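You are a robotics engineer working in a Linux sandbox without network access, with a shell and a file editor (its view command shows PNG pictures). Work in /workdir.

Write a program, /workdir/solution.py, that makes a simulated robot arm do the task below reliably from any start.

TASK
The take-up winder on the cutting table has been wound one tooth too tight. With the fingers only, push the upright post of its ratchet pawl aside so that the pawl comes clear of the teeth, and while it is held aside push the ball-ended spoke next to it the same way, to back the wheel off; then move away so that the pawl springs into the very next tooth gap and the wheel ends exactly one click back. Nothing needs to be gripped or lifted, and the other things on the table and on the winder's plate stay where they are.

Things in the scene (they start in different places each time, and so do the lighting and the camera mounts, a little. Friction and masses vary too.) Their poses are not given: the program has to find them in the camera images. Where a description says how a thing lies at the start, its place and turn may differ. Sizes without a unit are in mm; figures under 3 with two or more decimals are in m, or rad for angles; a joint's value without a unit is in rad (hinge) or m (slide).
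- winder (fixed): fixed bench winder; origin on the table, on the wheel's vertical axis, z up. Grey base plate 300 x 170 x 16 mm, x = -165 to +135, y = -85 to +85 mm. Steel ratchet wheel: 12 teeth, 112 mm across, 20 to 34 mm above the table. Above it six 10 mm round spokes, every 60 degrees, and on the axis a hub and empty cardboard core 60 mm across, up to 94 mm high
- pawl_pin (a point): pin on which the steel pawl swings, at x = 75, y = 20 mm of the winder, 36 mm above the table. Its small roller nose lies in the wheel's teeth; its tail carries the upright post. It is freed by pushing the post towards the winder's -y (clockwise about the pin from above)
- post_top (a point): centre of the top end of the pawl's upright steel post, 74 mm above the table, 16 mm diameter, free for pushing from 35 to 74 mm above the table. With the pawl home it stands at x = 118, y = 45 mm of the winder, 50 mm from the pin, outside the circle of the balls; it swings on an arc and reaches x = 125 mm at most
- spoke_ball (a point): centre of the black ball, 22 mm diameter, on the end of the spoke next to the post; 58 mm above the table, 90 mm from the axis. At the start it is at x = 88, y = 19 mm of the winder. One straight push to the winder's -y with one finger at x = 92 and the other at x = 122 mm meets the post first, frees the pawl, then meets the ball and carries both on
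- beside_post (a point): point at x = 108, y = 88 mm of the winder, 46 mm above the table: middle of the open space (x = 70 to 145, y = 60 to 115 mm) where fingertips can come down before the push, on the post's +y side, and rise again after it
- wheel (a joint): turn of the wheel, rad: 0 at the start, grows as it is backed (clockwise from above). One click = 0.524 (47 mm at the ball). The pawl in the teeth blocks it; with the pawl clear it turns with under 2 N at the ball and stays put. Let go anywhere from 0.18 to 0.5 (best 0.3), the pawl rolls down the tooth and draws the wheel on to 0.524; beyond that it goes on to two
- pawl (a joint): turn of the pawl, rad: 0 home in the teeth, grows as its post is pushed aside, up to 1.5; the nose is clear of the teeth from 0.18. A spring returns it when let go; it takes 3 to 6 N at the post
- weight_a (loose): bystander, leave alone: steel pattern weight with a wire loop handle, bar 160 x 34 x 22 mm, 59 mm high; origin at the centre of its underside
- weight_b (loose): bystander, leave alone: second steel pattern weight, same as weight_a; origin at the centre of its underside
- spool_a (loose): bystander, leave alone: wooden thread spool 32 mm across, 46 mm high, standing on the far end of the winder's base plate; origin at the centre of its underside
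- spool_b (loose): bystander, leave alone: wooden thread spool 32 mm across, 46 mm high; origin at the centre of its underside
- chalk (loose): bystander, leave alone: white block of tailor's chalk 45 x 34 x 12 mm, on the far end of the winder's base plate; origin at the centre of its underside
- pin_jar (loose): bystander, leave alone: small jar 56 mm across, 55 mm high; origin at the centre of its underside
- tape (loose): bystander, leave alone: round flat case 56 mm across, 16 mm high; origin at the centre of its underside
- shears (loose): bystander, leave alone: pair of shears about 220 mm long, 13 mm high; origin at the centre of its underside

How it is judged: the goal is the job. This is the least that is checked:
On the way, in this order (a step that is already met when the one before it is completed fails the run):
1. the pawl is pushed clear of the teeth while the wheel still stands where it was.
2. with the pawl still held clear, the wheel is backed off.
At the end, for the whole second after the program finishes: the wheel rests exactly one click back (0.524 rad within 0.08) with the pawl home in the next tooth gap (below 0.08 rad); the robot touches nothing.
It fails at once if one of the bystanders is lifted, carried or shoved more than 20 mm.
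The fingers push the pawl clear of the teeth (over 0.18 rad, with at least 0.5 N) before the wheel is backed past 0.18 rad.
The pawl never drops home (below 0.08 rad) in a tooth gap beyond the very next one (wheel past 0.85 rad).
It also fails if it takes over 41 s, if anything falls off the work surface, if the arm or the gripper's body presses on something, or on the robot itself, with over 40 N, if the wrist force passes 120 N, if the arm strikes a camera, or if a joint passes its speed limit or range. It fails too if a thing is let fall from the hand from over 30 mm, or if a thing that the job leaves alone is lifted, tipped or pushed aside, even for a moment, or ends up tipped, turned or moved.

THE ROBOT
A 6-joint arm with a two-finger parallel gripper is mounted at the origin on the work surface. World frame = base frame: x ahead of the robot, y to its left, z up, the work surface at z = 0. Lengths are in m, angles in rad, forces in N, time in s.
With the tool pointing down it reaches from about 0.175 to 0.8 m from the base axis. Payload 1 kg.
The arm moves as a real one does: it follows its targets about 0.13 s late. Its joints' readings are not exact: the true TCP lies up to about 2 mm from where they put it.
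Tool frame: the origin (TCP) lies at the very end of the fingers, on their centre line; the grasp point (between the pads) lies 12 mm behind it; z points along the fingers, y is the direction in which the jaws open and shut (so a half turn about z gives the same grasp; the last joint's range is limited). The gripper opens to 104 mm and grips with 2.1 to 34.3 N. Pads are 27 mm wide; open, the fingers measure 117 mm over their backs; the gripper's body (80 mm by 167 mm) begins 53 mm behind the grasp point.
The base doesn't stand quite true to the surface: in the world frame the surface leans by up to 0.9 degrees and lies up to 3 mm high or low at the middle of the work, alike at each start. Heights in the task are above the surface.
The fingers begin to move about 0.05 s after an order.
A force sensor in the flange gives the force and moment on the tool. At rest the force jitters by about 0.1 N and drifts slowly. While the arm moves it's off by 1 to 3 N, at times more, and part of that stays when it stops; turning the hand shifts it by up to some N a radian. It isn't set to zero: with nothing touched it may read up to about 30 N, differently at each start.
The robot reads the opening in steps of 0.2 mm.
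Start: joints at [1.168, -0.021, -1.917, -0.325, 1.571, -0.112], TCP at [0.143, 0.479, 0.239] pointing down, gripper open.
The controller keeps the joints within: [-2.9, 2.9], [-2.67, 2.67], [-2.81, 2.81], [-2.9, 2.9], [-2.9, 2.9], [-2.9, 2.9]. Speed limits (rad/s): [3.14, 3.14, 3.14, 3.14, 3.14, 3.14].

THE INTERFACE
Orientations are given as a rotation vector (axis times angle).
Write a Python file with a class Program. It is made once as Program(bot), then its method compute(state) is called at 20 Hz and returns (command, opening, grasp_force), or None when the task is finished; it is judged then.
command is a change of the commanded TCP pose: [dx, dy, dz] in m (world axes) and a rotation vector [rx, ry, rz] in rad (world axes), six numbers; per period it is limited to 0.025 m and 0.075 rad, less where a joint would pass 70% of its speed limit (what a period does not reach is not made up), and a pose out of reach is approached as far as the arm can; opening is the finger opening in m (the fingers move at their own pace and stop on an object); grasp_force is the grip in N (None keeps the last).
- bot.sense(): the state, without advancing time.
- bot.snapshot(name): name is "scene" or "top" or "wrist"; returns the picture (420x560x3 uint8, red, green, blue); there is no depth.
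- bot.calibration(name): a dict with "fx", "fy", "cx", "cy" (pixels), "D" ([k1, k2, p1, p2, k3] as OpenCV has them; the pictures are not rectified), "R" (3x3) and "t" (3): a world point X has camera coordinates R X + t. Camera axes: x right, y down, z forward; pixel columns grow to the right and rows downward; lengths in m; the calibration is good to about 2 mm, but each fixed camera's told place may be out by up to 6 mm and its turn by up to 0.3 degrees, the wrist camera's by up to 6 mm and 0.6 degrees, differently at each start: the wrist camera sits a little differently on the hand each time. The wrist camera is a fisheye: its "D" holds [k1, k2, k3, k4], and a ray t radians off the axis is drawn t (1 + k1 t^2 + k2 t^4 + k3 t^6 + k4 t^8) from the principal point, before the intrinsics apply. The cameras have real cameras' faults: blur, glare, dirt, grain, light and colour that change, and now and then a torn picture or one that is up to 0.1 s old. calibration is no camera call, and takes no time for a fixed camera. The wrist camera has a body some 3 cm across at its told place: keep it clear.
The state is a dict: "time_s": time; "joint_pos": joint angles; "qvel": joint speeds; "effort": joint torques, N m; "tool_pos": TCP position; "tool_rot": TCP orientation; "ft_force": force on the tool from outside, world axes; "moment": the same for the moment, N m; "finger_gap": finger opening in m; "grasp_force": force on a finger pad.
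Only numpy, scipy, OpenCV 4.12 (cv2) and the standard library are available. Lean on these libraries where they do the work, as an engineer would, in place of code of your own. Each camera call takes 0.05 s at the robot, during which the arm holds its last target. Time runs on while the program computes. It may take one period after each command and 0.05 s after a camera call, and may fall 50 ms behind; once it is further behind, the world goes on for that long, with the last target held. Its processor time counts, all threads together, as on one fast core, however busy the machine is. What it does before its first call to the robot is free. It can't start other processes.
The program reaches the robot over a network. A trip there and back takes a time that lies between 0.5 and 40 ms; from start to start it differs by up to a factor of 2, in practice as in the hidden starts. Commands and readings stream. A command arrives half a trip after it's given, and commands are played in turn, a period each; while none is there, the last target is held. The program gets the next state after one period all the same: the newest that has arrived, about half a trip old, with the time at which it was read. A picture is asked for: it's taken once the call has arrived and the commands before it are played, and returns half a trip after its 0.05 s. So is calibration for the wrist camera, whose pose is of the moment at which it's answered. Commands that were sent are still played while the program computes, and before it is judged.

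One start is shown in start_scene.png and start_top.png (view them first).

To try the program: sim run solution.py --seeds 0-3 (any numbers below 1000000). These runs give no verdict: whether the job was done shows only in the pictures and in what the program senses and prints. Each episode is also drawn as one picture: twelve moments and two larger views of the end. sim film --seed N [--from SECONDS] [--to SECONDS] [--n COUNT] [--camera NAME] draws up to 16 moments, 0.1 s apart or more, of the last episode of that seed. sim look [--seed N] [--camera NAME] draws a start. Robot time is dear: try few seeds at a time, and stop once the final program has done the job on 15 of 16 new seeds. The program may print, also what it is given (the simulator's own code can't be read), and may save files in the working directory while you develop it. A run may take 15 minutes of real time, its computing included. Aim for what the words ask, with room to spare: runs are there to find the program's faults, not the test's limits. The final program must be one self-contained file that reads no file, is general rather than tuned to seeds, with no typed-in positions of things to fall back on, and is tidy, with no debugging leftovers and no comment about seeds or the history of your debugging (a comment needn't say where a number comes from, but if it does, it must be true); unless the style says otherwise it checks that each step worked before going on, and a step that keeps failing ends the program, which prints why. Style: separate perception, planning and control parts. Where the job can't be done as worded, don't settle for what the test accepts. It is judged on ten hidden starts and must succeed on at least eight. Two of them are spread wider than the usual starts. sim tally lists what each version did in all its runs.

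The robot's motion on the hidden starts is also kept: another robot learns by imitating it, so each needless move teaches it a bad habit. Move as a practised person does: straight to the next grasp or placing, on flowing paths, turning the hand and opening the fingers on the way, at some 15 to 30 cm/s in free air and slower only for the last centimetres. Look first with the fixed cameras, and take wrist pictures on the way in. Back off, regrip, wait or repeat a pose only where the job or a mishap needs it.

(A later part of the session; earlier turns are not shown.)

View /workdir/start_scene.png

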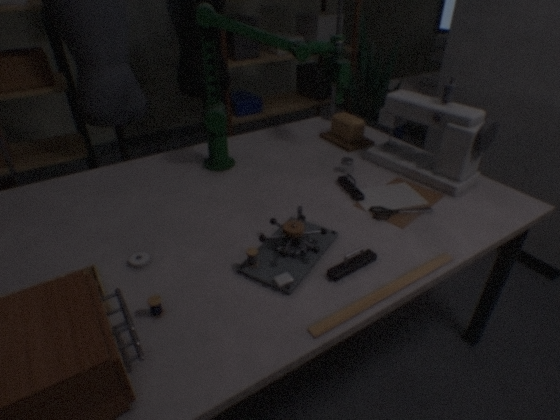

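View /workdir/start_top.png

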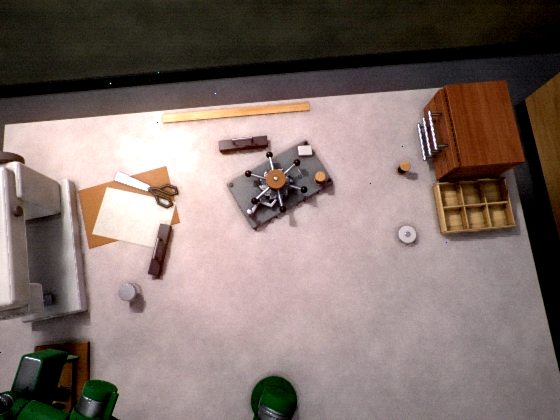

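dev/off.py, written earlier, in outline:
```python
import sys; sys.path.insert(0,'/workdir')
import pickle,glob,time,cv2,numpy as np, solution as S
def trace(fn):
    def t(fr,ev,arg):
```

```bash
cd /workdir; cat > dev/tail.py <<'E'

import pickle as _pk, time as _tm
_Base=Program; _sight=sight_winder; _rec={'log':[],'looks':[],'pics':[]}
def sight_winder(picture,camera,state,winder,turns,reach):
    r=_sight(picture,camera,state,winder,turns,reach)
    f=lambda F:(F.rot,F.pos)
    _rec['looks'].append((picture,(camera.matrix,camera.distortion,f(camera.pose)),state,f(winder),turns,reach,r and (f(r.winder),r.wheel)))
    if r is None: print('look failed',state['time_s'])
    else: print('look t=%.2f'%state['time_s'],'tcp',(r.winder.inverse()(state['tool_pos'])*1e3).round(1),'moved',(winder.inverse()(r.winder([.106,.03,.046]))*1e3-[106,30,46]).round(1),'dyaw %.1f wheel %.3f'%(np.degrees(wrap(r.winder.yaw-winder.yaw)),r.wheel))
    return r
class Program(_Base):
    def compute(s,st):
        r=_Base.compute(s,st)
        _rec['log'].append((st,s.arm.path.pose,s.arm.sag.copy(),r))
        if r is None:
            _rec['winder']=s.winder and (s.winder.rot,s.winder.pos)
            n=f'/workdir/data/r_{_tm.time_ns()}.pkl'; _pk.dump(_rec,open(n,'wb')); print(n)
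        return r
E
cat > dev/show.py <<'E'
import sys; sys.path.insert(0,'/workdir')
import pickle,glob,cv2,numpy as np, solution as S
from off import call,last
np.set_printoptions(precision=1,suppress=True,linewidth=160)
n=int(sys.argv[1]); rows=[]
for f in sorted(glob.glob('data/r_*'))[-n:]:
    d=pickle.load(open(f,'rb')); W=S.Frame(*d['winder']); row=[]; print(f)
    if len(sys.argv)>2:
        f0=[l[0]['ft_force'] for l in d['log'] if l[0]['time_s']<=d['looks'][1][2]['time_s']][-1]; p0=None
        for st,p,sag,r in d['log']:
            print('%.2f'%st['time_s'],W.inverse()(st['tool_pos'])*1e3,W.inverse()(p[:3])*1e3,sag*1e3,(st['ft_force']-f0)@W.rot,'v %.0f'%(0 if p0 is None else 1e3*np.linalg.norm(st['tool_pos']-p0['tool_pos'])/max(st['time_s']-p0['time_s'],1e-3)),round(st['finger_gap']*1e3,1)); p0=st
    for pic,c,st,w,turns,reach,r in d['looks'][:4]:
        s,t=call(S.sight_winder,pic,S.Camera(c[0],c[1],S.Frame(*c[2])),st,S.Frame(*w),turns,reach)
        k=len(last['plate']); sup=last['support']; print('  sup %.2f %.2f wheel %.3f t %.3f'%(sup[:k].mean(),sup[k:].mean(),last['wheel']+last['x'][6],t))
        cam,o=last['model'](last['x']); im=(255*(pic[...,::-1]/255.)**.6).astype(np.uint8)
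        Z=1.5 if n>2 else 1.5
        im=cv2.resize(im[40:320,190:500],None,fx=Z,fy=Z,interpolation=cv2.INTER_CUBIC)
        for u,q in zip(cam.project(o[:,0]),sup): cv2.circle(im,tuple(((u-[190,40]+.5)*Z).astype(int)),1,(0,255,0) if q>.4 else (0,0,255),-1)
        if pic is d['looks'][-1][0]:
            a=np.linspace(0,6.28,12)
            for u in cam.project(np.c_[.118+.008*np.cos(a),.045+.008*np.sin(a),a*0+.074]): cv2.circle(im,tuple(((u-[190,40]+.5)*Z).astype(int)),1,(255,0,255),-1)
        row.append(im)
    rows.append(np.hstack(row+[im*0]*(4-len(row))))
cv2.imwrite('m.png',np.vstack(rows))
E
cat solution.py dev/tail.py > dev/logged.py; sim run dev/logged.py --seeds 0-1; OPENBLAS_NUM_THREADS=1 python3 dev/show.py 2 v
```

View /workdir/m.png

```text
seed 0: ran (18.14 s, 0.39 s of it while the program computed)
  peaks (forces smoothed over 0.04 s; joint_speed as a share of its limit): {'wrist_N': 21.14, 'joint_speed': 0.2}
  printed:
    look t=2.96 tcp [109.6  77.6 123.9] moved [-1.8  8.3 -6.6] dyaw 0.5 wheel -0.011
    look t=3.81 tcp [107.5  89.3  44.5] moved [-0.4 -0.5 -0.4] dyaw -0.1 wheel -0.012
    The push was blocked.
    look t=6.67 tcp [105.7  83.8 117. ] moved [0.4 0.3 2.4] dyaw 0.1 wheel -0.030
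    look t=8.14 tcp [106.6  87.7 120.8] moved [ 0.3  1.  -6.1] dyaw 0.3 wheel -0.027
    look t=8.91 tcp [105.2  89.1  45.7] moved [ 0.3 -0.8 -0.5] dyaw -0.3 wheel -0.032
    The push was blocked.
    look t=11.78 tcp [105.2  83.7 117.3] moved [-0.  -0.3  2.2] dyaw -0.1 wheel -0.039
    look t=13.15 tcp [106.6  88.1 121.3] moved [-0.2  0.3 -6.2] dyaw 0.0 wheel -0.037
    look t=13.93 tcp [106.   88.9  44.8] moved [-0.1 -0.2 -0.5] dyaw 0.0 wheel -0.038
    The push was blocked.
    look t=16.74 tcp [105.2  83.8 116.9] moved [ 0.2 -0.2  2.5] dyaw -0.0 wheel -0.031
    Stopped: the wheel did not go back in 3 attempts.
    /workdir/data/r_1799219392694133358.pkl
seed 1: ran (8.47 s, 0.18 s of it while the program computed)
  peaks (forces smoothed over 0.04 s; joint_speed as a share of its limit): {'wrist_N': 14.07, 'joint_speed': 0.2}
  printed:
    look t=2.57 tcp [110.2  86.2 123.8] moved [-6.9  0.3 -6.5] dyaw -1.6 wheel -0.012
    look t=3.38 tcp [105.8  88.3  45.4] moved [ 0.2 -0.7 -0.5] dyaw -0.3 wheel -0.017
    look t=5.06 tcp [102.6  17.4  44.5] moved [-0.  -0.2 -0.6] dyaw 0.1 wheel 0.290
    look t=7.08 tcp [105.9  84.1 116.6] moved [ 0.4 -0.   1.8] dyaw 0.1 wheel 0.489
    Done: the wheel is one click back.
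    /workdir/data/r_1799219367573338015.pkl
seed 0 drawn, picture: /workdir/pics/film_6_0.png
seed 1 drawn, picture: /workdir/pics/film_6_1.png
2 run
data/r_1799219367573338015.pkl
0.00 [551.7 191.7 233.4] [551.7 191.7 233.3] [0. 0. 0.] [-1.1 -2.6 -0. ] v 0 103.7
0.20 [551.8 191.7 233.4] [551.1 191.6 233.2] [-0.  0.  0.] [-1.  -2.6  0.1] v 0 103.7
0.25 [552.  191.3 233.6] [549.7 191.2 233. ] [0.  0.1 0.1] [-0.8 -3.  -0.5] v 10 100.5
0.30 [552.2 190.8 234.2] [547.1 190.6 232.5] [0.1 0.3 0.2] [-0.7 -2.7  0.2] v 16 90.1
0.35 [551.9 190.5 234.6] [543.  189.6 231.7] [0.2 0.5 0.5] [-0.5 -2.7  0.5] v 11 77.1
0.40 [550.8 190.  234.8] [537.1 188.3 230.6] [0.4 0.6 0.7] [-0.8 -2.8  0.5] v 23 63.3
0.45 [548.8 189.4 234.7] [529.5 186.5 229.2] [0.6 0.6 0.9] [-0.2 -2.4  0.5] v 44 49.2
0.50 [545.4 188.5 234.2] [520.3 184.3 227.4] [0.7 0.6 1.1] [ 0.1 -2.9  0.8] v 70 35.1
0.55 [540.6 187.4 233.4] [509.5 181.8 225.4] [0.8 0.7 1.1] [ 0.3 -3.3  1. ] v 100 27.9
0.60 [534.2 185.9 232.1] [497.5 179.  223.1] [0.8 0.7 1.1] [-0.2 -2.7  0.2] v 133 25.3
0.65 [526.2 184.  230.6] [484.6 176.  220.6] [0.8 0.7 1.1] [-0.3 -2.7 -0.7] v 167 24.5
0.70 [516.7 181.8 228.8] [471.3 172.9 218.1] [0.8 0.7 1.1] [-0.6 -2.6 -1. ] v 198 24.1
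0.75 [505.9 179.2 226.7] [457.9 169.7 215.6] [0.8 0.7 1.1] [-0.1 -3.  -1.7] v 226 24.1
0.80 [494.  176.4 224.4] [444.5 166.6 213. ] [0.8 0.7 1.1] [-1.  -1.7  0.4] v 248 23.9
0.85 [481.4 173.4 222.1] [431.1 163.5 210.5] [0.8 0.7 1.1] [-0.7 -1.4 -0.2] v 263 23.9
0.90 [468.4 170.3 219.6] [417.7 160.3 208. ] [0.8 0.7 1.1] [-0.3 -2.3  0.2] v 272 23.9
0.95 [455.2 167.2 217.1] [404.3 157.2 205.4] [0.8 0.7 1.1] [-0.8 -2.3  0.1] v 276 23.9
1.00 [441.9 164.  214.6] [390.9 154.  202.9] [0.8 0.7 1.1] [-1.2 -1.7  1.4] v 278 23.9
1.05 [428.5 160.9 212. ] [377.5 150.9 200.4] [0.8 0.7 1.1] [-0.5 -0.9  1.2] v 279 23.9
1.10 [415.1 157.8 209.5] [364.1 147.8 197.8] [0.8 0.7 1.1] [-0.1 -0.7 -0. ] v 280 23.9
1.15 [401.7 154.6 207. ] [350.7 144.6 195.3] [0.8 0.7 1.1] [-0.7 -0.3 -1.3] v 280 23.9
1.20 [388.3 151.5 204.4] [337.2 141.5 192.7] [0.8 0.7 1.1] [-0.6 -1.7 -0.4] v 280 23.9
1.25 [374.9 148.4 201.9] [323.8 138.4 190.2] [0.8 0.7 1.1] [-0.7 -1.7  0.4] v 280 23.9
1.30 [361.5 145.2 199.4] [310.4 135.2 187.7] [0.8 0.7 1.1] [-0.5 -1.   1.8] v 280 23.9
1.35 [348.1 142.1 196.8] [297.  132.1 185.1] [0.8 0.7 1.1] [-0.7 -1.3  0.7] v 280 23.9
1.40 [334.7 139.  194.4] [283.6 128.9 182.6] [0.8 0.7 1.1] [-0.7 -2.3 -0.4] v 279 23.9
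1.45 [321.4 135.9 192.4] [270.2 125.8 180.1] [0.8 0.7 1.1] [-0.5 -3.1 -0.4] v 277 23.9
1.50 [308.  132.7 190.2] [256.8 122.7 177.5] [0.8 0.7 1.1] [-0.7 -1.1 -0.2] v 278 23.9
1.55 [294.6 129.5 187.7] [243.4 119.5 175. ] [0.8 0.7 1.1] [ 0.  -1.4  0.4] v 279 23.9
1.60 [281.2 126.4 185.3] [230.  116.4 172.4] [0.8 0.7 1.1] [ 1.3 -1.1 -1.2] v 279 23.9
1.65 [267.9 123.3 182.7] [216.6 113.3 169.9] [0.8 0.7 1.1] [ 1.3 -1.1 -0.3] v 279 23.9
1.70 [254.5 120.2 180.2] [203.2 110.1 167.4] [0.8 0.7 1.1] [-0.5  0.3 -0.3] v 279 23.9
1.75 [241.1 117.2 177.5] [189.8 107.  164.8] [0.8 0.7 1.1] [ 0.2 -0.7 -0.2] v 279 23.9
1.80 [227.8 114.9 174. ] [176.5 103.9 162.3] [0.8 0.7 1.1] [ 0.8 -0.4  1.4] v 279 23.9
1.85 [214.5 112.2 171. ] [163.7 100.9 159.9] [0.8 0.7 1.1] [-0.2 -1.5  2.5] v 278 23.9
1.90 [201.2 109.1 168.4] [151.9  98.1 157.6] [0.8 0.7 1.1] [-0.2 -1.3  1.3] v 278 23.9
1.95 [187.9 106.  165.9] [141.3  95.6 155.6] [0.8 0.7 1.1] [-0.3 -2.2 -0.5] v 276 23.9
2.00 [174.9 103.1 163.5] [132.2  93.5 153.3] [0.8 0.7 1.1] [-0.2 -0.7 -0.4] v 271 23.9
2.05 [162.2 100.3 161.2] [124.9  91.8 150.4] [0.8 0.7 1.1] [ 0.  -0.6  0.5] v 265 23.9
2.10 [149.7  97.9 159. ] [119.3  90.5 146.8] [0.8 0.7 1.1] [-0.2 -0.6  0.2] v 258 23.9
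2.15 [139.2  95.7 156.7] [115.3  89.6 142.1] [0.8 0.7 1.1] [ 0.7 -1.4 -0.2] v 219 23.9
2.20 [130.7  93.7 154.1] [112.9  89.  136.6] [0.8 0.7 1.2] [-0.2 -1.5 -0.7] v 181 23.9
2.25 [123.5  92.1 151. ] [111.6  88.7 130.4] [0.8 0.7 1.2] [-0.6 -1.6 -0.1] v 161 23.9
2.30 [118.4  90.5 147.1] [111.1  88.6 123.9] [0.8 0.7 1.2] [-0.6 -1.3  0.6] v 132 23.9
2.35 [114.8  89.1 142.7] [111.1  88.6 117.4] [0.8 0.7 1.3] [-0.2 -0.6  0.5] v 118 23.9
2.40 [112.1  87.6 138.1] [111.   88.6 110.9] [0.8 0.7 1.4] [-0.9 -0.3  1.6] v 110 23.9
2.45 [110.6  87.1 132.3] [111.   88.6 104.4] [0.9 0.7 1.5] [-0.9  0.1  0.6] v 121 23.9
2.50 [109.9  86.9 125.9] [110.9  88.6  98. ] [0.9 0.7 1.6] [-0.1 -0.8  0.4] v 128 23.9
2.67 [110.3  87.2 109.3] [110.2  88.6  91.5] [1.1 0.7 2.5] [-0.1 -0.1  0.4] v 100 23.9
2.72 [110.   86.6 107.5] [108.9  88.6  85.2] [1.4 0.8 4.1] [-0.7 -0.2  1.1] v 39 23.9
2.77 [110.3  86.1 103.7] [107.4  88.7  78.8] [1.7 0.9 5.4] [-0.1  0.1  1.3] v 76 23.9
2.82 [111.1  86.   97.9] [106.2  88.7  72.5] [1.9 1.2 5.7] [-0.5  0.4  1.5] v 117 23.9
2.87 [111.1  86.2  91. ] [105.6  88.7  66.1] [2.  1.3 5.6] [ 0.4 -0.6  0.3] v 139 23.9
2.92 [109.6  86.8  83.7] [105.6  88.7  60.2] [2.  1.3 5.6] [-0.4  0.5  0.1] v 148 23.9
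2.97 [108.7  87.1  76.7] [105.5  88.7  55.1] [2.  1.3 5.6] [0.1 0.5 0.4] v 142 23.9
3.02 [107.9  87.3  70.1] [105.5  88.7  51.2] [2.  1.4 5.6] [-0.4 -0.3 -0. ] v 134 23.9
3.07 [107.4  87.5  63.9] [105.5  88.7  48.6] [2.  1.4 5.6] [-0.1  0.4  0.1] v 124 23.9
3.12 [107.1  87.7  58.3] [105.5  88.7  47.2] [2.  1.5 5.6] [-0.7 -0.6  0.2] v 111 23.9
3.17 [106.7  87.9  53.7] [105.5  88.7  46.6] [2.  1.7 5.5] [-0.2 -0.   0.2] v 93 23.9
3.22 [106.4  88.1  50.2] [105.5  88.7  46.5] [2.  1.8 5.5] [-0.3 -0.6 -0.2] v 71 23.9
3.27 [106.2  88.2  47.7] [105.5  88.7  46.5] [2.  1.9 5.4] [-0.1 -0.3 -0.3] v 49 23.9
3.32 [106.   88.3  46.2] [105.5  88.6  46.5] [2.1 2.  5.3] [0. 0. 0.] v 30 23.9
3.43 [105.8  88.3  45.1] [105.6  88.2  46.4] [2.1 2.  5. ] [-0.   0.   0.4] v 10 23.9
3.48 [105.8  88.3  45. ] [105.7  87.2  46.3] [2.1 2.1 4.8] [-0.  -0.3  0.4] v 3 23.9
3.53 [106.   88.2  45. ] [105.8  85.5  46.2] [2.1 2.2 4.6] [0.1 0.1 0.3] v 4 23.9
3.58 [105.8  88.4  44.8] [105.9  83.2  46.1] [2.1 2.2 4.4] [-0.1 -0.  -0.1] v 6 23.9
3.63 [105.7  88.4  44.4] [106.   80.5  46. ] [2.  2.2 4.1] [-0.2 -0.3 -0.1] v 9 23.9
3.68 [105.6  87.4  44.2] [106.   77.5  46. ] [1.9 2.1 3.8] [-0.1  0.1 -0.4] v 20 23.9
3.73 [105.4  85.5  44.4] [106.   74.5  46. ] [1.9 2.  3.6] [-0.1 -0.  -0.2] v 38 23.9
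3.78 [105.3  83.   44.7] [106.   71.5  46. ] [1.9 1.8 3.5] [ 0.1 -0.3  0.1] v 50 23.9
3.83 [105.2  80.1  45.1] [106.   68.5  46. ] [1.9 1.7 3.4] [-0.1  0.1 -0.3] v 58 23.9
3.88 [105.3  77.1  45.4] [106.   65.5  46. ] [1.9 1.6 3.4] [-0.3  0.2  0.1] v 62 23.9
3.93 [105.4  73.9  45.6] [106.   62.5  46. ] [1.9 1.6 3.4] [ 0.2  0.6 -0.7] v 62 23.9
3.98 [105.5  70.8  45.8] [106.   59.5  46. ] [1.9 1.5 3.4] [ 0.3  0.2 -0.1] v 62 23.9
4.03 [105.6  67.7  45.9] [106.   56.5  46. ] [1.9 1.5 3.3] [ 0.2  0.  -0.3] v 62 23.9
4.08 [106.7  65.1  45.7] [106.   53.5  46. ] [1.8 1.6 3.3] [3.4 7.  6.9] v 58 23.9
4.13 [108.5  62.1  45.6] [106.   50.5  46. ] [1.5 1.9 3.3] [5.9 7.4 7.4] v 70 24.1
4.18 [110.   59.2  45.4] [106.   47.5  46. ] [1.1 2.3 3.2] [7.2 8.7 8.2] v 66 24.1
4.23 [111.1  56.4  45. ] [106.   44.5  46. ] [0.7 2.9 3. ] [7.8 8.5 7.1] v 60 24.1
4.28 [111.8  53.7  44.5] [106.   41.5  46. ] [0.3 3.4 2.8] [9.2 8.  6.1] v 56 24.1
4.33 [112.1  51.   44.1] [106.   38.5  46. ] [-0.2  3.9  2.6] [9.5 8.1 5.6] v 55 24.1
4.38 [112.3  48.3  43.6] [106.   35.5  46. ] [-0.8  4.4  2.3] [10.2  7.2  4.4] v 56 24.1
4.43 [111.7  45.6  43.3] [106.   32.5  46. ] [-1.3  4.8  2. ] [8.5 6.7 2.4] v 55 24.1
4.48 [111.2  42.8  43. ] [106.   29.5  46. ] [-1.8  5.1  1.7] [9.1 7.1 2.4] v 57 24.1
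4.53 [111.2  39.8  42.9] [106.   26.5  46. ] [-2.3  5.5  1.3] [10.7  6.6  2.1] v 61 24.1
4.58 [111.1  36.8  42.8] [106.   23.5  46. ] [-2.7  5.9  1. ] [11.1  6.1  1.2] v 59 24.1
4.63 [107.9  34.   43.2] [106.   20.7  46. ] [-3.   5.8  0.7] [3.4 7.2 1.5] v 86 24.1
4.68 [106.8  30.8  43.5] [106.   18.3  46. ] [-3.2  5.6  0.4] [ 4.2  5.2 -1.1] v 68 24.1
4.73 [105.8  27.7  43.7] [106.   16.6  46. ] [-3.3  5.5  0.2] [ 4.5  5.  -0.9] v 65 24.1
4.78 [104.8  24.8  43.9] [106.   15.5  46. ] [-3.5  5.2 -0. ] [ 3.8  4.9 -2.2] v 61 24.1
4.83 [104.3  22.4  43.9] [106.  15.  46.] [-3.6  4.8 -0.3] [ 3.8  5.  -2.1] v 50 24.1
4.88 [103.7  20.4  43.9] [106.   14.9  46. ] [-3.7  4.4 -0.5] [ 2.7  5.2 -2.7] v 42 24.1
4.93 [103.3  18.9  44. ] [106.   14.9  46. ] [-3.8  3.9 -0.8] [ 2.4  5.6 -3. ] v 31 23.9
4.98 [102.9  17.9  44. ] [106.   14.9  46. ] [-3.9  3.3 -1. ] [ 1.4  6.2 -3. ] v 21 23.9
5.16 [102.4  16.8  44.2] [106.   15.3  46. ] [-3.9  2.6 -1.4] [ 1.3  5.6 -3.8] v 7 23.9
5.21 [102.4  16.7  44.2] [106.   16.3  46. ] [-3.8  1.9 -1.7] [ 1.2  5.6 -3.7] v 1 23.9
5.26 [102.4  16.7  44.2] [106.   18.1  46. ] [-3.7  1.3 -2. ] [ 1.1  5.7 -3.8] v 0 23.9
5.31 [102.4  16.8  44.2] [106.   20.6  46. ] [-3.7  0.8 -2.2] [ 0.6  5.7 -3.4] v 0 23.9
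5.36 [102.4  16.8  44.2] [106.   23.7  46. ] [-3.6  0.4 -2.4] [ 0.8  5.3 -4.6] v 2 23.9
5.41 [102.7  17.7  44.3] [106.   27.1  46. ] [-3.4  0.  -2.6] [ 0.4  5.4 -5.2] v 18 23.9
5.46 [103.3  19.4  44.3] [106.   30.6  46. ] [-3.3 -0.3 -2.8] [ 0.4  4.8 -5.4] v 37 23.9
5.51 [104.   21.8  44.4] [106.   34.1  46. ] [-3.3 -0.4 -3. ] [ 0.3  4.7 -5.4] v 50 23.9
5.56 [104.5  24.1  45.2] [106.   37.6  46. ] [-3.1 -0.5 -3.1] [-0.3  3.8 -4.7] v 49 23.9
5.61 [104.8  26.5  46.3] [106.   41.1  46. ] [-2.8 -0.4 -3. ] [ 0.6  4.5 -5.2] v 54 23.9
5.66 [104.9  28.9  47.7] [106.   44.6  46. ] [-2.5 -0.3 -2.7] [ 0.2  4.1 -4.7] v 55 23.9
5.71 [104.8  31.5  49. ] [106.   48.1  46. ] [-2.1 -0.2 -2.3] [ 0.3  4.6 -5.3] v 59 23.9
5.76 [104.6  34.5  50.1] [106.   51.6  46. ] [-1.6 -0.2 -1.8] [ 0.7  4.1 -4.4] v 63 23.9
5.81 [104.2  37.8  50.7] [106.   55.1  46. ] [-1.1 -0.1 -1.4] [ 0.2  4.5 -4.3] v 69 23.9
5.86 [103.6  41.3  51.1] [106.   58.6  46. ] [-0.7 -0.1 -0.9] [-0.9  3.9 -3.8] v 72 23.9
5.91 [103.   44.9  51.3] [106.   62.1  46. ] [-0.2 -0.2 -0.4] [-1.8  3.4 -4.6] v 74 23.9
5.96 [102.5  48.   51.9] [106.   65.6  46. ] [ 0.4 -0.3  0.2] [-3.9  3.4 -2.9] v 63 23.9
6.01 [102.4  51.1  52.4] [106.   69.1  46. ] [ 1.  -0.3  0.9] [-4.4  2.4 -1.2] v 63 23.9
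6.06 [102.4  54.3  52.8] [106.   72.6  46. ] [ 1.6 -0.4  1.5] [-4.9  1.8 -0.1] v 64 23.9
6.11 [103.2  57.6  52.8] [106.   75.9  46. ] [ 2.2 -0.3  2.2] [-3.   1.6  0.5] v 68 23.9
6.16 [104.8  61.6  52. ] [106.   78.7  46.1] [ 2.6 -0.1  2.7] [-2.3  1.2  0.3] v 86 23.9
6.21 [107.8  65.1  51. ] [106.   80.8  46.9] [2.9 0.3 3.1] [ 0.5 -0.4  0.5] v 95 23.9
6.26 [109.1  69.   50.1] [106.   82.2  48.9] [3.1 0.9 3.5] [-0.3 -0.3  0.7] v 84 23.9
6.31 [111.3  72.5  49.2] [106.   82.8  52.5] [3.1 1.7 3.8] [ 1.3 -0.8 -0.2] v 85 23.9
6.36 [109.9  76.4  48.8] [106.   83.   57.9] [3.2 2.3 4. ] [-0.2 -0.  -0.4] v 83 23.9
6.41 [109.8  78.8  49.6] [106.   83.   64.9] [3.1 2.7 4.3] [ 0.1 -0.3  0.3] v 52 23.9
6.46 [109.   80.8  51.8] [106.   83.   73.1] [3.1 3.  4.4] [-0.2 -0.  -0.7] v 61 23.9
6.51 [108.1  82.2  55.4] [106.  83.  82.] [3.1 3.1 4.5] [-0.7 -0.3 -0.5] v 80 23.9
6.56 [107.4  83.4  60.4] [106.   83.   90.9] [3.  3.1 4.5] [ 0.2 -0.4 -0. ] v 104 23.9
6.61 [106.9  84.6  66.4] [106.   83.   99.4] [3.  3.1 4.5] [ 0.1  0.3 -1.3] v 123 23.9
6.66 [106.3  84.9  74.1] [106.   83.  106.7] [3.  3.1 4.5] [-0.5  0.7 -0.6] v 153 23.9
6.71 [105.8  84.9  82.4] [106.   83.  112.4] [3.  3.1 4.5] [-1.   1.9  1.2] v 168 23.9
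6.76 [105.5  84.7  90.8] [106.   83.  116.4] [3.  3.1 4.4] [-0.6 -0.2  0.6] v 168 23.9
6.81 [105.5  84.5  98.6] [106.   83.  118.8] [3.  3.1 4.4] [ 0.3 -0.3 -1. ] v 156 23.9
6.86 [105.7  84.4 105.3] [106.   83.  119.8] [3.  3.1 4.3] [ 0.4 -0.8  0. ] v 134 23.9
6.91 [106.2  84.2 110.6] [106.  83. 120.] [2.9 3.  4. ] [-0.1  0.5 -0.1] v 106 23.9
6.96 [106.6  84.1 114.3] [106.  83. 120.] [2.7 3.  3.6] [1.2 0.1 0.5] v 74 23.9
7.01 [105.7  84.5 116.6] [106.  83. 120.] [2.7 3.  3.6] [-0.4  0.2  0.2] v 49 23.9
  sup 0.78 0.65 wheel -0.012 t 0.160
  sup 0.69 0.79 wheel -0.017 t 0.062
  sup 0.50 0.53 wheel 0.290 t 0.092
  sup 0.83 0.72 wheel 0.489 t 0.121
data/r_1799219392694133358.pkl
0.00 [242.6 621.2 238. ] [242.6 621.1 237.9] [0. 0. 0.] [ 4.7  7.  -0. ] v 0 103.7
0.19 [242.6 621.2 238. ] [242.4 620.6 237.9] [-0.  0.  0.] [5.  7.  0.4] v 0 103.7
0.24 [243.  621.2 238.2] [242.1 619.2 237.6] [-0.   0.1  0.1] [ 4.9  7.3 -0.1] v 9 100.5
0.29 [243.6 621.1 238.8] [241.4 616.6 237.2] [0.1 0.3 0.2] [ 4.4  6.6 -0.1] v 16 90.1
0.34 [243.8 620.7 239.2] [240.4 612.4 236.5] [0.2 0.5 0.5] [4.7 7.6 0.4] v 12 77.1
0.39 [243.7 619.6 239.4] [239.  606.6 235.6] [0.4 0.6 0.7] [4.5 7.8 0.6] v 24 63.3
0.44 [243.3 617.4 239.4] [237.1 599.  234.4] [0.6 0.6 0.9] [4.6 7.5 0.6] v 44 49.2
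0.49 [242.5 614.  239. ] [234.8 589.7 232.9] [0.7 0.7 1.1] [5.4 7.6 0.4] v 70 35.1
0.54 [241.3 609.2 238.3] [232.1 578.9 231.2] [0.8 0.7 1.1] [ 4.9  7.9 -0.8] v 100 27.9
0.59 [239.7 602.8 237.2] [229.1 566.9 229.3] [0.8 0.7 1.2] [ 4.9  8.7 -0.5] v 133 25.3
0.64 [237.7 594.8 235.9] [226.  554.  227.2] [0.8 0.7 1.2] [6.  8.1 0.7] v 167 24.5
0.69 [235.4 585.3 234.4] [222.6 540.7 225.1] [0.8 0.7 1.2] [5.1 8.2 0.3] v 198 24.1
0.74 [232.7 574.5 232.6] [219.3 527.2 222.9] [0.8 0.7 1.2] [3.7 8.1 0.1] v 226 24.1
0.79 [229.8 562.6 230.7] [216.  513.8 220.8] [0.8 0.7 1.2] [ 5.4  7.3 -0.6] v 248 23.9
0.84 [226.8 549.9 228.7] [212.7 500.4 218.6] [0.8 0.7 1.2] [4.5 5.9 0.2] v 263 23.9
0.89 [223.6 536.9 226.6] [209.3 486.9 216.5] [0.8 0.7 1.2] [ 4.2  5.9 -1. ] v 272 23.9
0.94 [220.3 523.6 224.5] [206.  473.5 214.3] [0.8 0.7 1.2] [ 3.8  5.6 -0.6] v 276 23.9
0.99 [217.  510.3 222.3] [202.7 460.1 212.2] [0.8 0.7 1.2] [ 5.6  5.7 -0.3] v 278 23.9
< truncated lines 186-311 >
...7 [106.1  86.7 145.3] [105.8  87.6 145.2] [2.3 1.1 3.2] [0.2 0.2 0.1] v 38 23.9
7.72 [106.3  87.1 146.5] [105.8  87.7 141.8] [2.3 1.2 3.2] [ 0.3  0.2 -0. ] v 26 23.9
7.78 [106.5  87.3 146.9] [105.8  87.7 137. ] [2.4 1.3 3.1] [ 0.5 -0.1  0.1] v 10 23.9
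7.83 [106.8  87.3 146.9] [105.8  87.7 131.2] [2.5 1.4 3.2] [ 0.4  0.  -0.1] v 5 23.9
7.88 [107.2  86.7 146.2] [105.8  87.7 124.8] [2.7 1.5 3.6] [ 0.9 -0.2  1.1] v 22 23.9
7.92 [107.2  86.8 142.7] [105.8  87.7 118.3] [2.8 1.5 3.8] [1.  0.3 1.5] v 69 23.9
7.97 [106.9  87.1 137.3] [105.8  87.7 111.8] [2.9 1.6 3.8] [-0.2  0.2  0.6] v 107 23.9
8.03 [106.6  87.6 131. ] [105.8  87.7 105.3] [2.9 1.6 3.9] [ 0.3 -0.1 -0.2] v 127 23.9
8.07 [106.4  87.8 124.5] [105.8  87.8  98.8] [2.9 1.6 3.9] [1.1 0.2 0.2] v 131 23.9
8.19 [105.9  88.6 110.5] [105.8  87.9  92.4] [2.9 1.6 4. ] [0.5 0.3 0.1] v 120 23.9
8.24 [106.1  88.2 107.1] [105.8  88.1  86. ] [2.8 1.6 4.3] [ 0.2 -0.1  1.2] v 68 23.9
8.29 [106.3  87.9 102.9] [105.8  88.4  79.7] [2.9 1.7 5.1] [ 0.6 -0.7  0.6] v 85 23.9
8.34 [106.3  88.   97.2] [105.8  88.6  73.3] [2.9 1.7 5.4] [-0.4 -0.1  1.7] v 113 23.9
8.39 [106.1  88.2  90.9] [105.8  88.7  67. ] [2.9 1.8 5.3] [-0.  -0.2  1.3] v 126 23.9
8.44 [106.   88.4  84.2] [105.8  88.7  61. ] [2.9 1.8 5.3] [-0.4  0.3  0.5] v 134 23.9
8.49 [105.9  88.6  77.5] [105.8  88.8  56. ] [2.9 1.8 5.3] [0.4 0.1 0.8] v 134 23.9
8.54 [105.8  88.8  71. ] [105.8  88.8  52.1] [2.9 1.8 5.3] [ 0.5 -0.2  0.1] v 130 23.9
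8.59 [105.7  89.   64.9] [105.8  88.8  49.5] [2.9 1.8 5.3] [ 0.2 -0.2 -0.4] v 123 23.9
8.64 [105.6  89.1  59.4] [105.8  88.8  48. ] [2.8 1.8 5.3] [-0.8 -0.5  0. ] v 110 23.9
8.69 [105.5  89.2  54.7] [105.8  88.8  47.5] [2.8 1.8 5.3] [-0.  -0.1  0.1] v 93 23.9
8.74 [105.5  89.3  51.2] [105.8  88.8  47.4] [2.7 1.8 5.3] [ 0.5 -0.6  0.4] v 72 23.9
8.79 [105.4  89.3  48.7] [105.8  88.8  47.4] [2.6 1.8 5.2] [ 0.5 -0.6  0.1] v 49 23.9
8.84 [105.5  89.2  47.2] [105.8  88.7  47.4] [2.5 1.7 5.1] [0.3 0.  0.1] v 29 23.9
9.02 [105.6  89.   46. ] [105.9  88.3  47.3] [2.5 1.7 4.8] [ 0.2 -0.1  0.6] v 7 23.9
9.07 [105.6  89.   45.9] [106.   87.2  47.1] [2.4 1.7 4.6] [-0.1 -0.1  0.3] v 2 23.9
9.12 [105.6  89.   45.8] [106.2  85.5  46.9] [2.3 1.8 4.3] [-0.1 -0.1  0.4] v 2 23.9
9.17 [105.5  89.1  45.5] [106.3  83.2  46.7] [2.1 1.8 4.1] [ 0.1 -0.1  0.5] v 6 23.9
9.22 [105.8  88.9  45.2] [106.3  80.4  46.6] [2.  1.8 3.8] [-0.5  0.   0.3] v 9 23.9
9.27 [106.   87.6  45.2] [106.3  77.5  46.6] [1.9 1.9 3.6] [ 0.4 -0.3  0.6] v 26 23.9
9.32 [106.2  85.5  45.4] [106.3  74.5  46.6] [1.9 1.9 3.5] [0.3 0.1 0. ] v 42 23.9
9.37 [106.3  82.9  45.7] [106.3  71.5  46.6] [1.8 2.  3.4] [ 0.5 -0.1  0. ] v 53 23.9
9.42 [106.4  79.9  46. ] [106.3  68.5  46.6] [1.8 2.  3.3] [0.  0.  0.4] v 59 23.9
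9.47 [106.4  76.8  46.2] [106.3  65.5  46.6] [1.8 2.  3.3] [-0.1 -0.4  0.4] v 62 23.9
9.52 [106.4  73.7  46.4] [106.3  62.5  46.6] [1.8 2.  3.3] [ 0.1  0.3 -0.1] v 63 23.9
9.57 [106.3  70.6  46.6] [106.3  59.5  46.6] [1.8 2.  3.3] [ 0.1 -0.2  0.4] v 62 23.9
9.62 [106.3  67.5  46.6] [106.3  56.5  46.6] [1.8 2.  3.3] [ 0.5 -0.7  0.5] v 62 23.9
9.67 [106.9  65.2  46.5] [106.3  53.5  46.6] [1.8 2.1 3.3] [-0.8  3.9  4.1] v 46 23.9
9.72 [108.1  63.3  46.5] [106.3  50.5  46.6] [1.7 2.5 3.3] [1.4 5.6 2.4] v 46 23.9
9.77 [109.3  61.2  46.5] [106.3  47.5  46.6] [1.6 3.  3.3] [3.5 6.6 2.8] v 48 23.9
9.82 [110.5  59.   46.5] [106.3  44.5  46.6] [1.4 3.7 3.2] [5.  6.6 2.1] v 49 24.1
9.87 [111.6  56.8  46.5] [106.3  41.5  46.6] [1.3 4.5 3.2] [6.1 7.5 1.7] v 51 24.1
9.92 [112.7  54.4  46.4] [106.3  38.5  46.6] [1.2 5.5 3.2] [7.9 8.2 1.5] v 52 24.1
9.97 [113.6  51.9  46.4] [106.3  35.5  46.6] [1.1 6.5 3.2] [9.3 9.  0.2] v 53 24.1
10.02 [114.5  49.4  46.4] [106.3  32.5  46.6] [1.  7.5 3.2] [11.8  8.9 -0.5] v 54 24.1
10.07 [115.2  46.7  46.4] [106.3  32.5  46.6] [0.9 8.7 3.1] [13.9  8.1 -1. ] v 56 24.1
10.12 [115.9  43.9  46.4] [106.3  32.9  46.6] [0.8 9.9 3.1] [15.9  6.9 -2.1] v 57 24.1
10.17 [116.3  41.5  46.4] [106.3  33.9  46.6] [ 0.7 10.   3.1] [17.5  7.8 -2.7] v 49 24.1
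10.22 [116.4  40.   46.5] [106.3  35.7  46.6] [ 0.5 10.   3.1] [18.3  7.3 -3.4] v 30 24.1
10.27 [116.5  39.4  46.5] [106.3  38.2  46.6] [ 0.4 10.   3.1] [19.3  6.9 -3.9] v 12 24.1
10.32 [116.5  39.4  46.5] [106.3  41.3  46.6] [ 0.4 10.   3. ] [19.1  6.7 -3.8] v 0 24.1
10.37 [116.5  39.5  46.4] [106.3  44.7  46.6] [ 0.5 10.   3. ] [19.6  6.3 -3. ] v 3 24.1
10.42 [116.3  40.6  46.4] [106.3  48.2  46.6] [ 0.8 10.   3. ] [20.4  6.5 -2.5] v 22 24.1
10.47 [116.   42.7  46.4] [106.3  51.7  46.6] [ 1. 10.  3.] [20.3  6.8 -2.1] v 42 24.1
10.52 [115.4  45.4  46.4] [106.3  55.2  46.6] [ 1.1 10.   2.9] [18.   7.6 -1.2] v 56 24.1
10.57 [114.6  48.5  46.4] [106.3  58.7  46.6] [ 1.3 10.   2.9] [15.8  7.9 -0.1] v 63 24.1
10.62 [113.6  51.6  46.4] [106.3  62.2  46.6] [ 1.5 10.   2.9] [14.   7.9  0.8] v 65 24.1
10.67 [112.4  54.6  46.4] [106.3  65.7  46.6] [ 1.6 10.   2.9] [12.5  7.8  2.2] v 65 24.1
10.72 [111.   57.6  46.5] [106.3  69.2  46.6] [ 1.7 10.   2.9] [10.4  8.3  3.1] v 65 24.1
10.77 [109.5  60.3  46.5] [106.3  72.7  46.6] [ 1.8 10.   2.9] [8.2 8.6 2.9] v 64 24.1
10.82 [107.8  63.   46.5] [106.3  76.   46.6] [ 1.9 10.   2.8] [5.9 7.1 2.8] v 63 24.1
10.87 [106.2  65.6  46.5] [106.3  78.8  46.8] [2.  9.9 2.8] [4.2 6.7 2.8] v 61 24.1
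10.92 [102.6  66.6  46.5] [106.3  80.9  47.5] [2.1 9.2 2.8] [ 1.2 -0.2  0.1] v 74 24.1
10.97 [99.3 67.7 46.4] [106.3  82.2  49.6] [2.4 7.9 2.8] [ 0.6 -0.4  0. ] v 69 23.9
11.02 [97.8 69.7 46.6] [106.3  82.8  53.2] [2.6 6.5 2.8] [ 0.1 -0.7  0.2] v 50 23.9
11.07 [96.7 71.7 47.3] [106.3  82.9  58.6] [2.8 5.  2.9] [ 0.3 -0.6 -0.6] v 48 23.9
11.12 [98.2 74.8 48.9] [106.3  82.9  65.5] [3.  3.9 3. ] [-0.5  0.2 -0.4] v 76 23.9
11.17 [99.2 77.  51.7] [106.3  82.9  73.8] [3.1 3.2 3.1] [-0.1  0.8 -0.6] v 75 23.9
11.22 [100.6  79.   55.9] [106.3  82.9  82.6] [3.1 3.  3.2] [ 0.2  0.8 -1.5] v 97 23.9
11.27 [102.3  81.6  61.2] [106.3  82.9  91.6] [3.1 2.9 3.2] [-0.1  0.2  0.2] v 121 23.9
11.32 [104.1  83.9  67.5] [106.3  82.9 100. ] [3.  2.9 3.2] [ 0.5  1.1 -0.4] v 139 23.9
11.37 [103.9  83.9  75.3] [106.4  82.9 107.3] [3.  2.9 3.2] [-0.4 -0.1 -0.2] v 156 23.9
11.42 [104.5  84.   83.7] [106.4  82.9 113.1] [3.  2.9 3.2] [-1.  -0.7 -1.3] v 170 23.9
11.47 [105.1  84.1  92.2] [106.4  82.9 117.1] [3.  2.9 3.1] [-0.2 -0.1 -1.2] v 170 23.9
11.52 [105.3  84.  100. ] [106.4  82.9 119.4] [3.  2.9 3.1] [-0.1 -0.2 -0.4] v 157 23.9
11.57 [105.4  83.9 106.8] [106.4  82.9 120.4] [3.  2.9 3. ] [0.3 0.3 0.3] v 135 23.9
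11.62 [105.5  83.8 112.1] [106.4  82.9 120.6] [2.8 2.8 2.8] [-0.4  0.1  0.6] v 106 23.9
11.67 [105.5  83.8 115.8] [106.4  82.9 120.6] [2.7 2.8 2.5] [-0.3 -0.3  0.7] v 75 23.9
11.72 [105.4  83.8 118.2] [106.4  82.9 120.7] [2.5 2.7 2.4] [-0.1 -0.4  0.4] v 47 23.9
11.83 [105.4  83.7 120.4] [106.4  82.9 120.8] [2.3 2.7 2.4] [ 0.2 -0.2 -0.1] v 19 23.9
11.88 [105.5  83.6 120.7] [106.4  83.  121. ] [2.2 2.6 2.4] [ 0.1 -0.2 -0.2] v 6 23.9
11.93 [105.5  83.5 120.9] [106.4  83.  121.5] [2.  2.5 2.4] [ 0.4 -0.7 -0. ] v 6 23.9
11.98 [105.6  83.3 121.2] [106.4  83.2 122.3] [1.9 2.5 2.5] [ 0.4 -0.6  0. ] v 6 23.9
12.03 [105.7  83.2 121.5] [106.4  83.3 123.4] [1.9 2.4 2.6] [ 0.  -0.5 -0.4] v 7 23.9
12.08 [105.8  83.1 121.9] [106.4  83.6 124.8] [1.9 2.4 2.7] [ 0.3 -0.3 -0.1] v 9 23.9
12.13 [105.8  83.  122.5] [106.4  83.9 126.5] [1.9 2.3 2.8] [ 0.2 -0.3 -0.4] v 13 23.9
12.18 [105.8  83.  123.4] [106.4  84.2 128.5] [1.9 2.2 2.9] [ 0.4 -0.3 -0.1] v 17 23.9
12.23 [105.8  83.1 124.5] [106.4  84.6 130.8] [1.9 2.1 3. ] [ 0.5 -0.1  0.1] v 23 23.9
12.28 [105.7  83.1 126. ] [106.4  85.  133.2] [1.9 2.  3.1] [ 0.4  0.  -0.3] v 29 23.9
12.33 [105.6  83.3 127.7] [106.4  85.4 135.6] [1.9 1.9 3.1] [ 0.8 -0.1  0.5] v 35 23.9
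12.38 [105.5  83.4 129.7] [106.4  85.8 138.1] [2.  1.7 3.2] [ 0.5  0.3 -0. ] v 40 23.9
12.43 [105.3  83.7 131.9] [106.4  86.2 140.5] [2.  1.5 3.2] [0.4 0.2 0.1] v 44 23.9
12.48 [105.3  84.  134.2] [106.4  86.6 142.8] [2.1 1.4 3.2] [ 0.6 -0.   0.4] v 47 23.9
12.53 [105.6  84.6 136.6] [106.4  86.9 144.7] [2.1 1.2 3.3] [1.1 0.3 0.4] v 49 23.9
12.58 [105.8  85.2 139. ] [106.4  87.2 145.9] [2.2 1.2 3.3] [ 0.6 -0.2 -0.1] v 49 23.9
12.63 [106.1  85.7 141.2] [106.4  87.4 145.8] [2.2 1.1 3.3] [0.3 0.4 0.6] v 47 23.9
12.68 [106.3  86.3 143.3] [106.4  87.6 144.3] [2.3 1.1 3.2] [-0.1 -0.2 -0. ] v 42 23.9
12.73 [106.6  86.7 144.8] [106.4  87.7 141.2] [2.3 1.2 3.2] [0.  0.  0.4] v 32 23.9
12.78 [106.8  87.  145.4] [106.4  87.8 136.6] [2.4 1.2 3.1] [0.3 0.1 0.4] v 16 23.9
12.83 [107.1  87.2 145.4] [106.4  87.9 130.9] [2.5 1.3 3.2] [ 0.3 -0.1  0.1] v 6 23.9
12.88 [107.7  86.7 145.1] [106.4  87.9 124.6] [2.7 1.4 3.5] [ 0.4 -0.   1.2] v 17 23.9
12.93 [107.8  86.7 142.1] [106.4  87.9 118.1] [2.8 1.4 3.7] [ 0.1 -0.3  0.8] v 59 23.9
12.98 [107.5  87.1 137.1] [106.4  87.9 111.6] [2.9 1.5 3.8] [-0.2 -0.5  1.2] v 101 23.9
13.03 [107.2  87.6 130.9] [106.4  87.9 105.1] [2.9 1.5 3.8] [ 0.  -0.5  0.9] v 125 23.9
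13.08 [107.   87.9 124.4] [106.3  87.9  98.6] [2.9 1.5 3.9] [ 0.8 -0.9  0.9] v 130 23.9
13.26 [106.4  88.8 107.4] [106.3  88.   92.1] [2.8 1.6 4.8] [ 0.1  0.1 -0.1] v 97 23.9
13.31 [106.8  88.2 105.8] [106.3  88.   85.6] [2.8 1.6 6.2] [ 0.1 -0.3  0.8] v 35 23.9
13.36 [107.   87.8 102.2] [106.2  88.1  79.1] [2.9 1.7 7.1] [ 0.5 -0.6  0.9] v 73 23.9
13.41 [106.9  87.9  96.3] [106.2  88.2  72.6] [2.9 1.8 7.2] [ 0.7 -0.4  0.6] v 118 23.9
13.46 [106.8  88.2  89.2] [106.1  88.2  66.2] [2.9 1.8 7. ] [0.6 0.2 1.5] v 140 23.9
13.51 [106.6  88.5  82. ] [106.1  88.2  60.2] [2.9 1.8 7. ] [0.8 0.4 0.2] v 145 23.9
13.56 [106.5  88.7  75. ] [106.1  88.2  55.2] [2.9 1.8 7. ] [0.  0.1 0.2] v 140 23.9
13.61 [106.4  88.8  68.5] [106.1  88.2  51.3] [2.9 1.8 6.9] [ 0.4  0.  -0. ] v 132 23.9
13.66 [106.3  88.9  62.3] [106.1  88.2  48.7] [2.9 1.8 6.9] [ 0.  -0.2  0.3] v 123 23.9
13.71 [106.3  89.   56.8] [106.1  88.2  47.2] [2.8 1.9 6.7] [-0.   0.1  0.1] v 110 23.9
13.76 [106.2  89.1  52.2] [106.1  88.2  46.7] [2.7 1.9 6.5] [ 0.2 -0.3  0.2] v 92 23.9
13.81 [106.1  89.2  48.6] [106.1  88.2  46.6] [2.6 2.  6.3] [-0.3  0.3  0.5] v 70 23.9
13.86 [106.1  89.1  46.3] [106.1  88.2  46.6] [2.5 2.  6. ] [-0.   0.3  0.3] v 47 23.9
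13.97 [106.   88.7  44.4] [106.1  87.8  46.5] [2.5 2.  5.6] [0.  0.5 1. ] v 17 23.9
14.03 [105.9  88.6  44.2] [106.1  86.9  46.4] [2.4 2.  5.3] [0.2 0.2 0.5] v 5 23.9
14.07 [105.8  88.5  44.1] [106.   85.3  46.2] [2.3 2.  4.9] [0.5 0.1 0.5] v 3 23.9
14.12 [105.6  88.4  44. ] [106.   83.1  46.1] [2.2 2.  4.6] [0.4 0.3 0.6] v 4 23.9
14.18 [105.5  88.1  43.8] [106.   80.5  46. ] [2.1 1.9 4.2] [0.5 0.6 0.5] v 7 23.9
14.22 [105.4  86.9  43.9] [106.   77.5  46. ] [2.  1.9 3.9] [0.7 0.4 0.3] v 24 23.9
14.28 [105.5  85.   44.2] [106.   74.5  46. ] [1.9 1.9 3.7] [0.  0.  0.2] v 39 23.9
14.32 [105.6  82.5  44.6] [106.   71.5  46. ] [1.9 1.8 3.6] [0.5 0.1 0. ] v 50 23.9
14.38 [105.7  79.7  45. ] [106.   68.5  46. ] [1.9 1.8 3.5] [-0.2 -0.2  0.6] v 57 23.9
14.43 [105.8  76.7  45.3] [106.   65.5  46. ] [1.9 1.8 3.5] [ 0.1  0.2 -0.1] v 60 23.9
14.47 [105.9  73.7  45.5] [106.   62.5  46. ] [1.9 1.8 3.4] [ 0.3 -0.   0.4] v 61 23.9
14.53 [105.9  70.6  45.7] [106.   59.5  46. ] [1.9 1.8 3.4] [0.4 0.1 0.7] v 61 23.9
14.57 [105.9  67.6  45.8] [106.   56.5  46. ] [1.9 1.8 3.4] [ 0.  -0.1  0.5] v 61 23.9
14.62 [106.5  65.3  45.7] [106.   53.5  46. ] [1.8 1.9 3.4] [-0.4  4.   3.1] v 46 23.9
14.68 [107.8  63.4  45.7] [106.   50.5  46. ] [1.7 2.3 3.3] [1.9 5.2 2.5] v 46 23.9
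14.72 [109.   61.3  45.7] [106.   47.5  46. ] [1.6 2.9 3.3] [2.8 6.1 2.6] v 48 23.9
14.78 [110.2  59.2  45.7] [106.   44.5  46. ] [1.5 3.6 3.3] [4.7 6.4 2.9] v 49 24.1
14.82 [111.3  56.9  45.7] [106.   41.5  46. ] [1.3 4.4 3.2] [6.1 7.8 2.1] v 50 24.1
14.88 [112.3  54.6  45.7] [106.   38.5  46. ] [1.2 5.3 3.2] [7.3 7.4 0.9] v 52 24.1
14.93 [113.2  52.1  45.7] [106.   35.5  46. ] [1.1 6.3 3.2] [8.6 7.8 0.7] v 53 24.1
14.97 [114.1  49.5  45.7] [106.   32.5  46. ] [1.  7.4 3.1] [11.6  8.6 -0.1] v 54 24.1
15.03 [114.9  46.8  45.7] [106.   32.6  46. ] [0.9 8.5 3.1] [12.9  8.2 -1.1] v 55 24.1
15.07 [115.5  44.1  45.7] [106.  33.  46.] [0.8 9.7 3. ] [15.2  8.4 -1.1] v 57 24.1
15.12 [115.9  41.7  45.7] [106.   33.9  46. ] [ 0.6 10.   3. ] [16.8  8.  -2.5] v 49 24.1
15.18 [116.1  40.2  45.7] [106.   35.7  46. ] [ 0.4 10.   3. ] [18.4  7.8 -2.7] v 30 24.1
15.22 [115.2  38.9  45.9] [106.   38.2  46. ] [ 0.3 10.   3. ] [16.4  7.3 -1.7] v 31 24.1
15.28 [115.1  38.8  45.9] [106.   41.3  46. ] [ 0.3 10.   2.9] [16.6  7.5 -1.7] v 4 23.9
15.32 [115.   38.9  45.9] [106.   44.7  46. ] [ 0.5 10.   2.9] [16.9  7.4 -1.3] v 3 23.9
15.38 [114.6  39.8  46. ] [106.   48.2  46. ] [ 0.7 10.   2.9] [16.8  6.8 -1. ] v 20 23.9
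15.43 [114.1  41.7  46.1] [106.   51.7  46. ] [ 0.9 10.   3. ] [16.8  6.8 -0.4] v 39 23.9
15.47 [113.4  44.3  46.1] [106.   55.2  46. ] [ 1.1 10.   3. ] [15.2  7.3 -0.2] v 53 23.9
15.53 [112.6  47.2  46.1] [106.   58.7  46. ] [ 1.3 10.   3. ] [13.5  7.5  0.2] v 61 23.9
15.57 [111.6  50.2  46.1] [106.   62.2  46. ] [ 1.5 10.   3. ] [11.7  7.   1.4] v 63 23.9
15.62 [110.5  53.2  46.1] [106.   65.7  46. ] [ 1.7 10.   3. ] [11.6  6.4  1.6] v 64 23.9
15.68 [109.2  56.2  46.1] [106.   69.2  46. ] [ 1.9 10.   3. ] [9.4 6.2 1.9] v 64 23.9
15.72 [107.8  59.   46.1] [106.   72.7  46. ] [ 2. 10.  3.] [7.6 5.9 2.7] v 64 23.9
15.78 [106.2  61.8  46.1] [106.  76.  46.] [2.1 9.9 3. ] [6.  5.9 2.2] v 63 23.9
15.82 [102.7  62.9  46.1] [106.   78.8  46.1] [2.3 9.3 3. ] [2.4 0.5 0.3] v 74 23.9
15.88 [99.2 64.4 45.9] [106.   80.9  46.9] [2.5 8.1 3. ] [-0.7 -1.3  0.2] v 76 23.9
15.93 [97.6 67.  45.7] [106.   82.2  48.9] [2.7 6.8 3. ] [ 0.9 -0.5 -0.7] v 60 23.9
15.97 [96.1 69.3 45.8] [106.   82.8  52.5] [2.9 5.4 3. ] [ 0.5 -0.1 -0.1] v 55 23.9
16.02 [97.4 73.1 46.5] [106.   83.   57.9] [3.  4.2 3. ] [-0.4 -0.8  0.1] v 82 23.9
16.07 [98.6 75.9 48.1] [106.   83.   64.9] [3.1 3.3 3.1] [ 0.1 -0.6  0.2] v 70 23.9
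16.12 [100.   78.4  51. ] [106.   83.   73.1] [3.1 2.8 3.2] [ 0.2 -0.5 -0.6] v 80 23.9
16.18 [102.   80.8  55.2] [106.  83.  82.] [3.1 2.6 3.3] [ 0.1 -0.3  0.1] v 105 23.9
16.23 [103.6  83.2  60.3] [106.   83.   90.9] [3.1 2.6 3.3] [ 0.6 -0.4 -0.6] v 119 23.9
16.27 [103.5  84.   66.7] [106.   83.   99.4] [3.1 2.6 3.3] [-0.2 -0.6 -0.7] v 129 23.9
16.32 [104.1  84.4  74.5] [106.   83.  106.7] [3.1 2.6 3.3] [ 0.3 -0.6 -0. ] v 157 23.9
16.38 [104.8  84.6  83. ] [106.   83.  112.4] [3.1 2.6 3.3] [-0.7 -0.  -0.2] v 170 23.9
16.43 [105.   84.5  91.5] [106.   83.  116.4] [3.1 2.6 3.3] [-1.1  0.1  0.4] v 169 23.9
16.48 [105.1  84.3  99.3] [106.   83.  118.8] [3.  2.6 3.2] [0.4 0.1 0.3] v 157 23.9
16.52 [105.3  84.2 106.1] [106.   83.  119.8] [3.  2.6 3.1] [0.7 0.3 0.8] v 135 23.9
16.57 [105.3  84.2 111.3] [106.  83. 120.] [2.9 2.6 2.9] [-0.   0.1  0.3] v 106 23.9
16.62 [105.3  84.1 115.1] [106.  83. 120.] [2.7 2.6 2.6] [0.4 0.  0. ] v 75 23.9
16.68 [105.3  84.1 117.5] [106.  83. 120.] [2.7 2.6 2.6] [0.5 0.2 0.6] v 47 23.9
  sup 0.73 0.97 wheel -0.011 t 0.129
  sup 0.60 0.95 wheel -0.012 t 0.104
  sup 0.66 1.00 wheel -0.030 t 0.086
  sup 0.61 0.98 wheel -0.027 t 0.076
```

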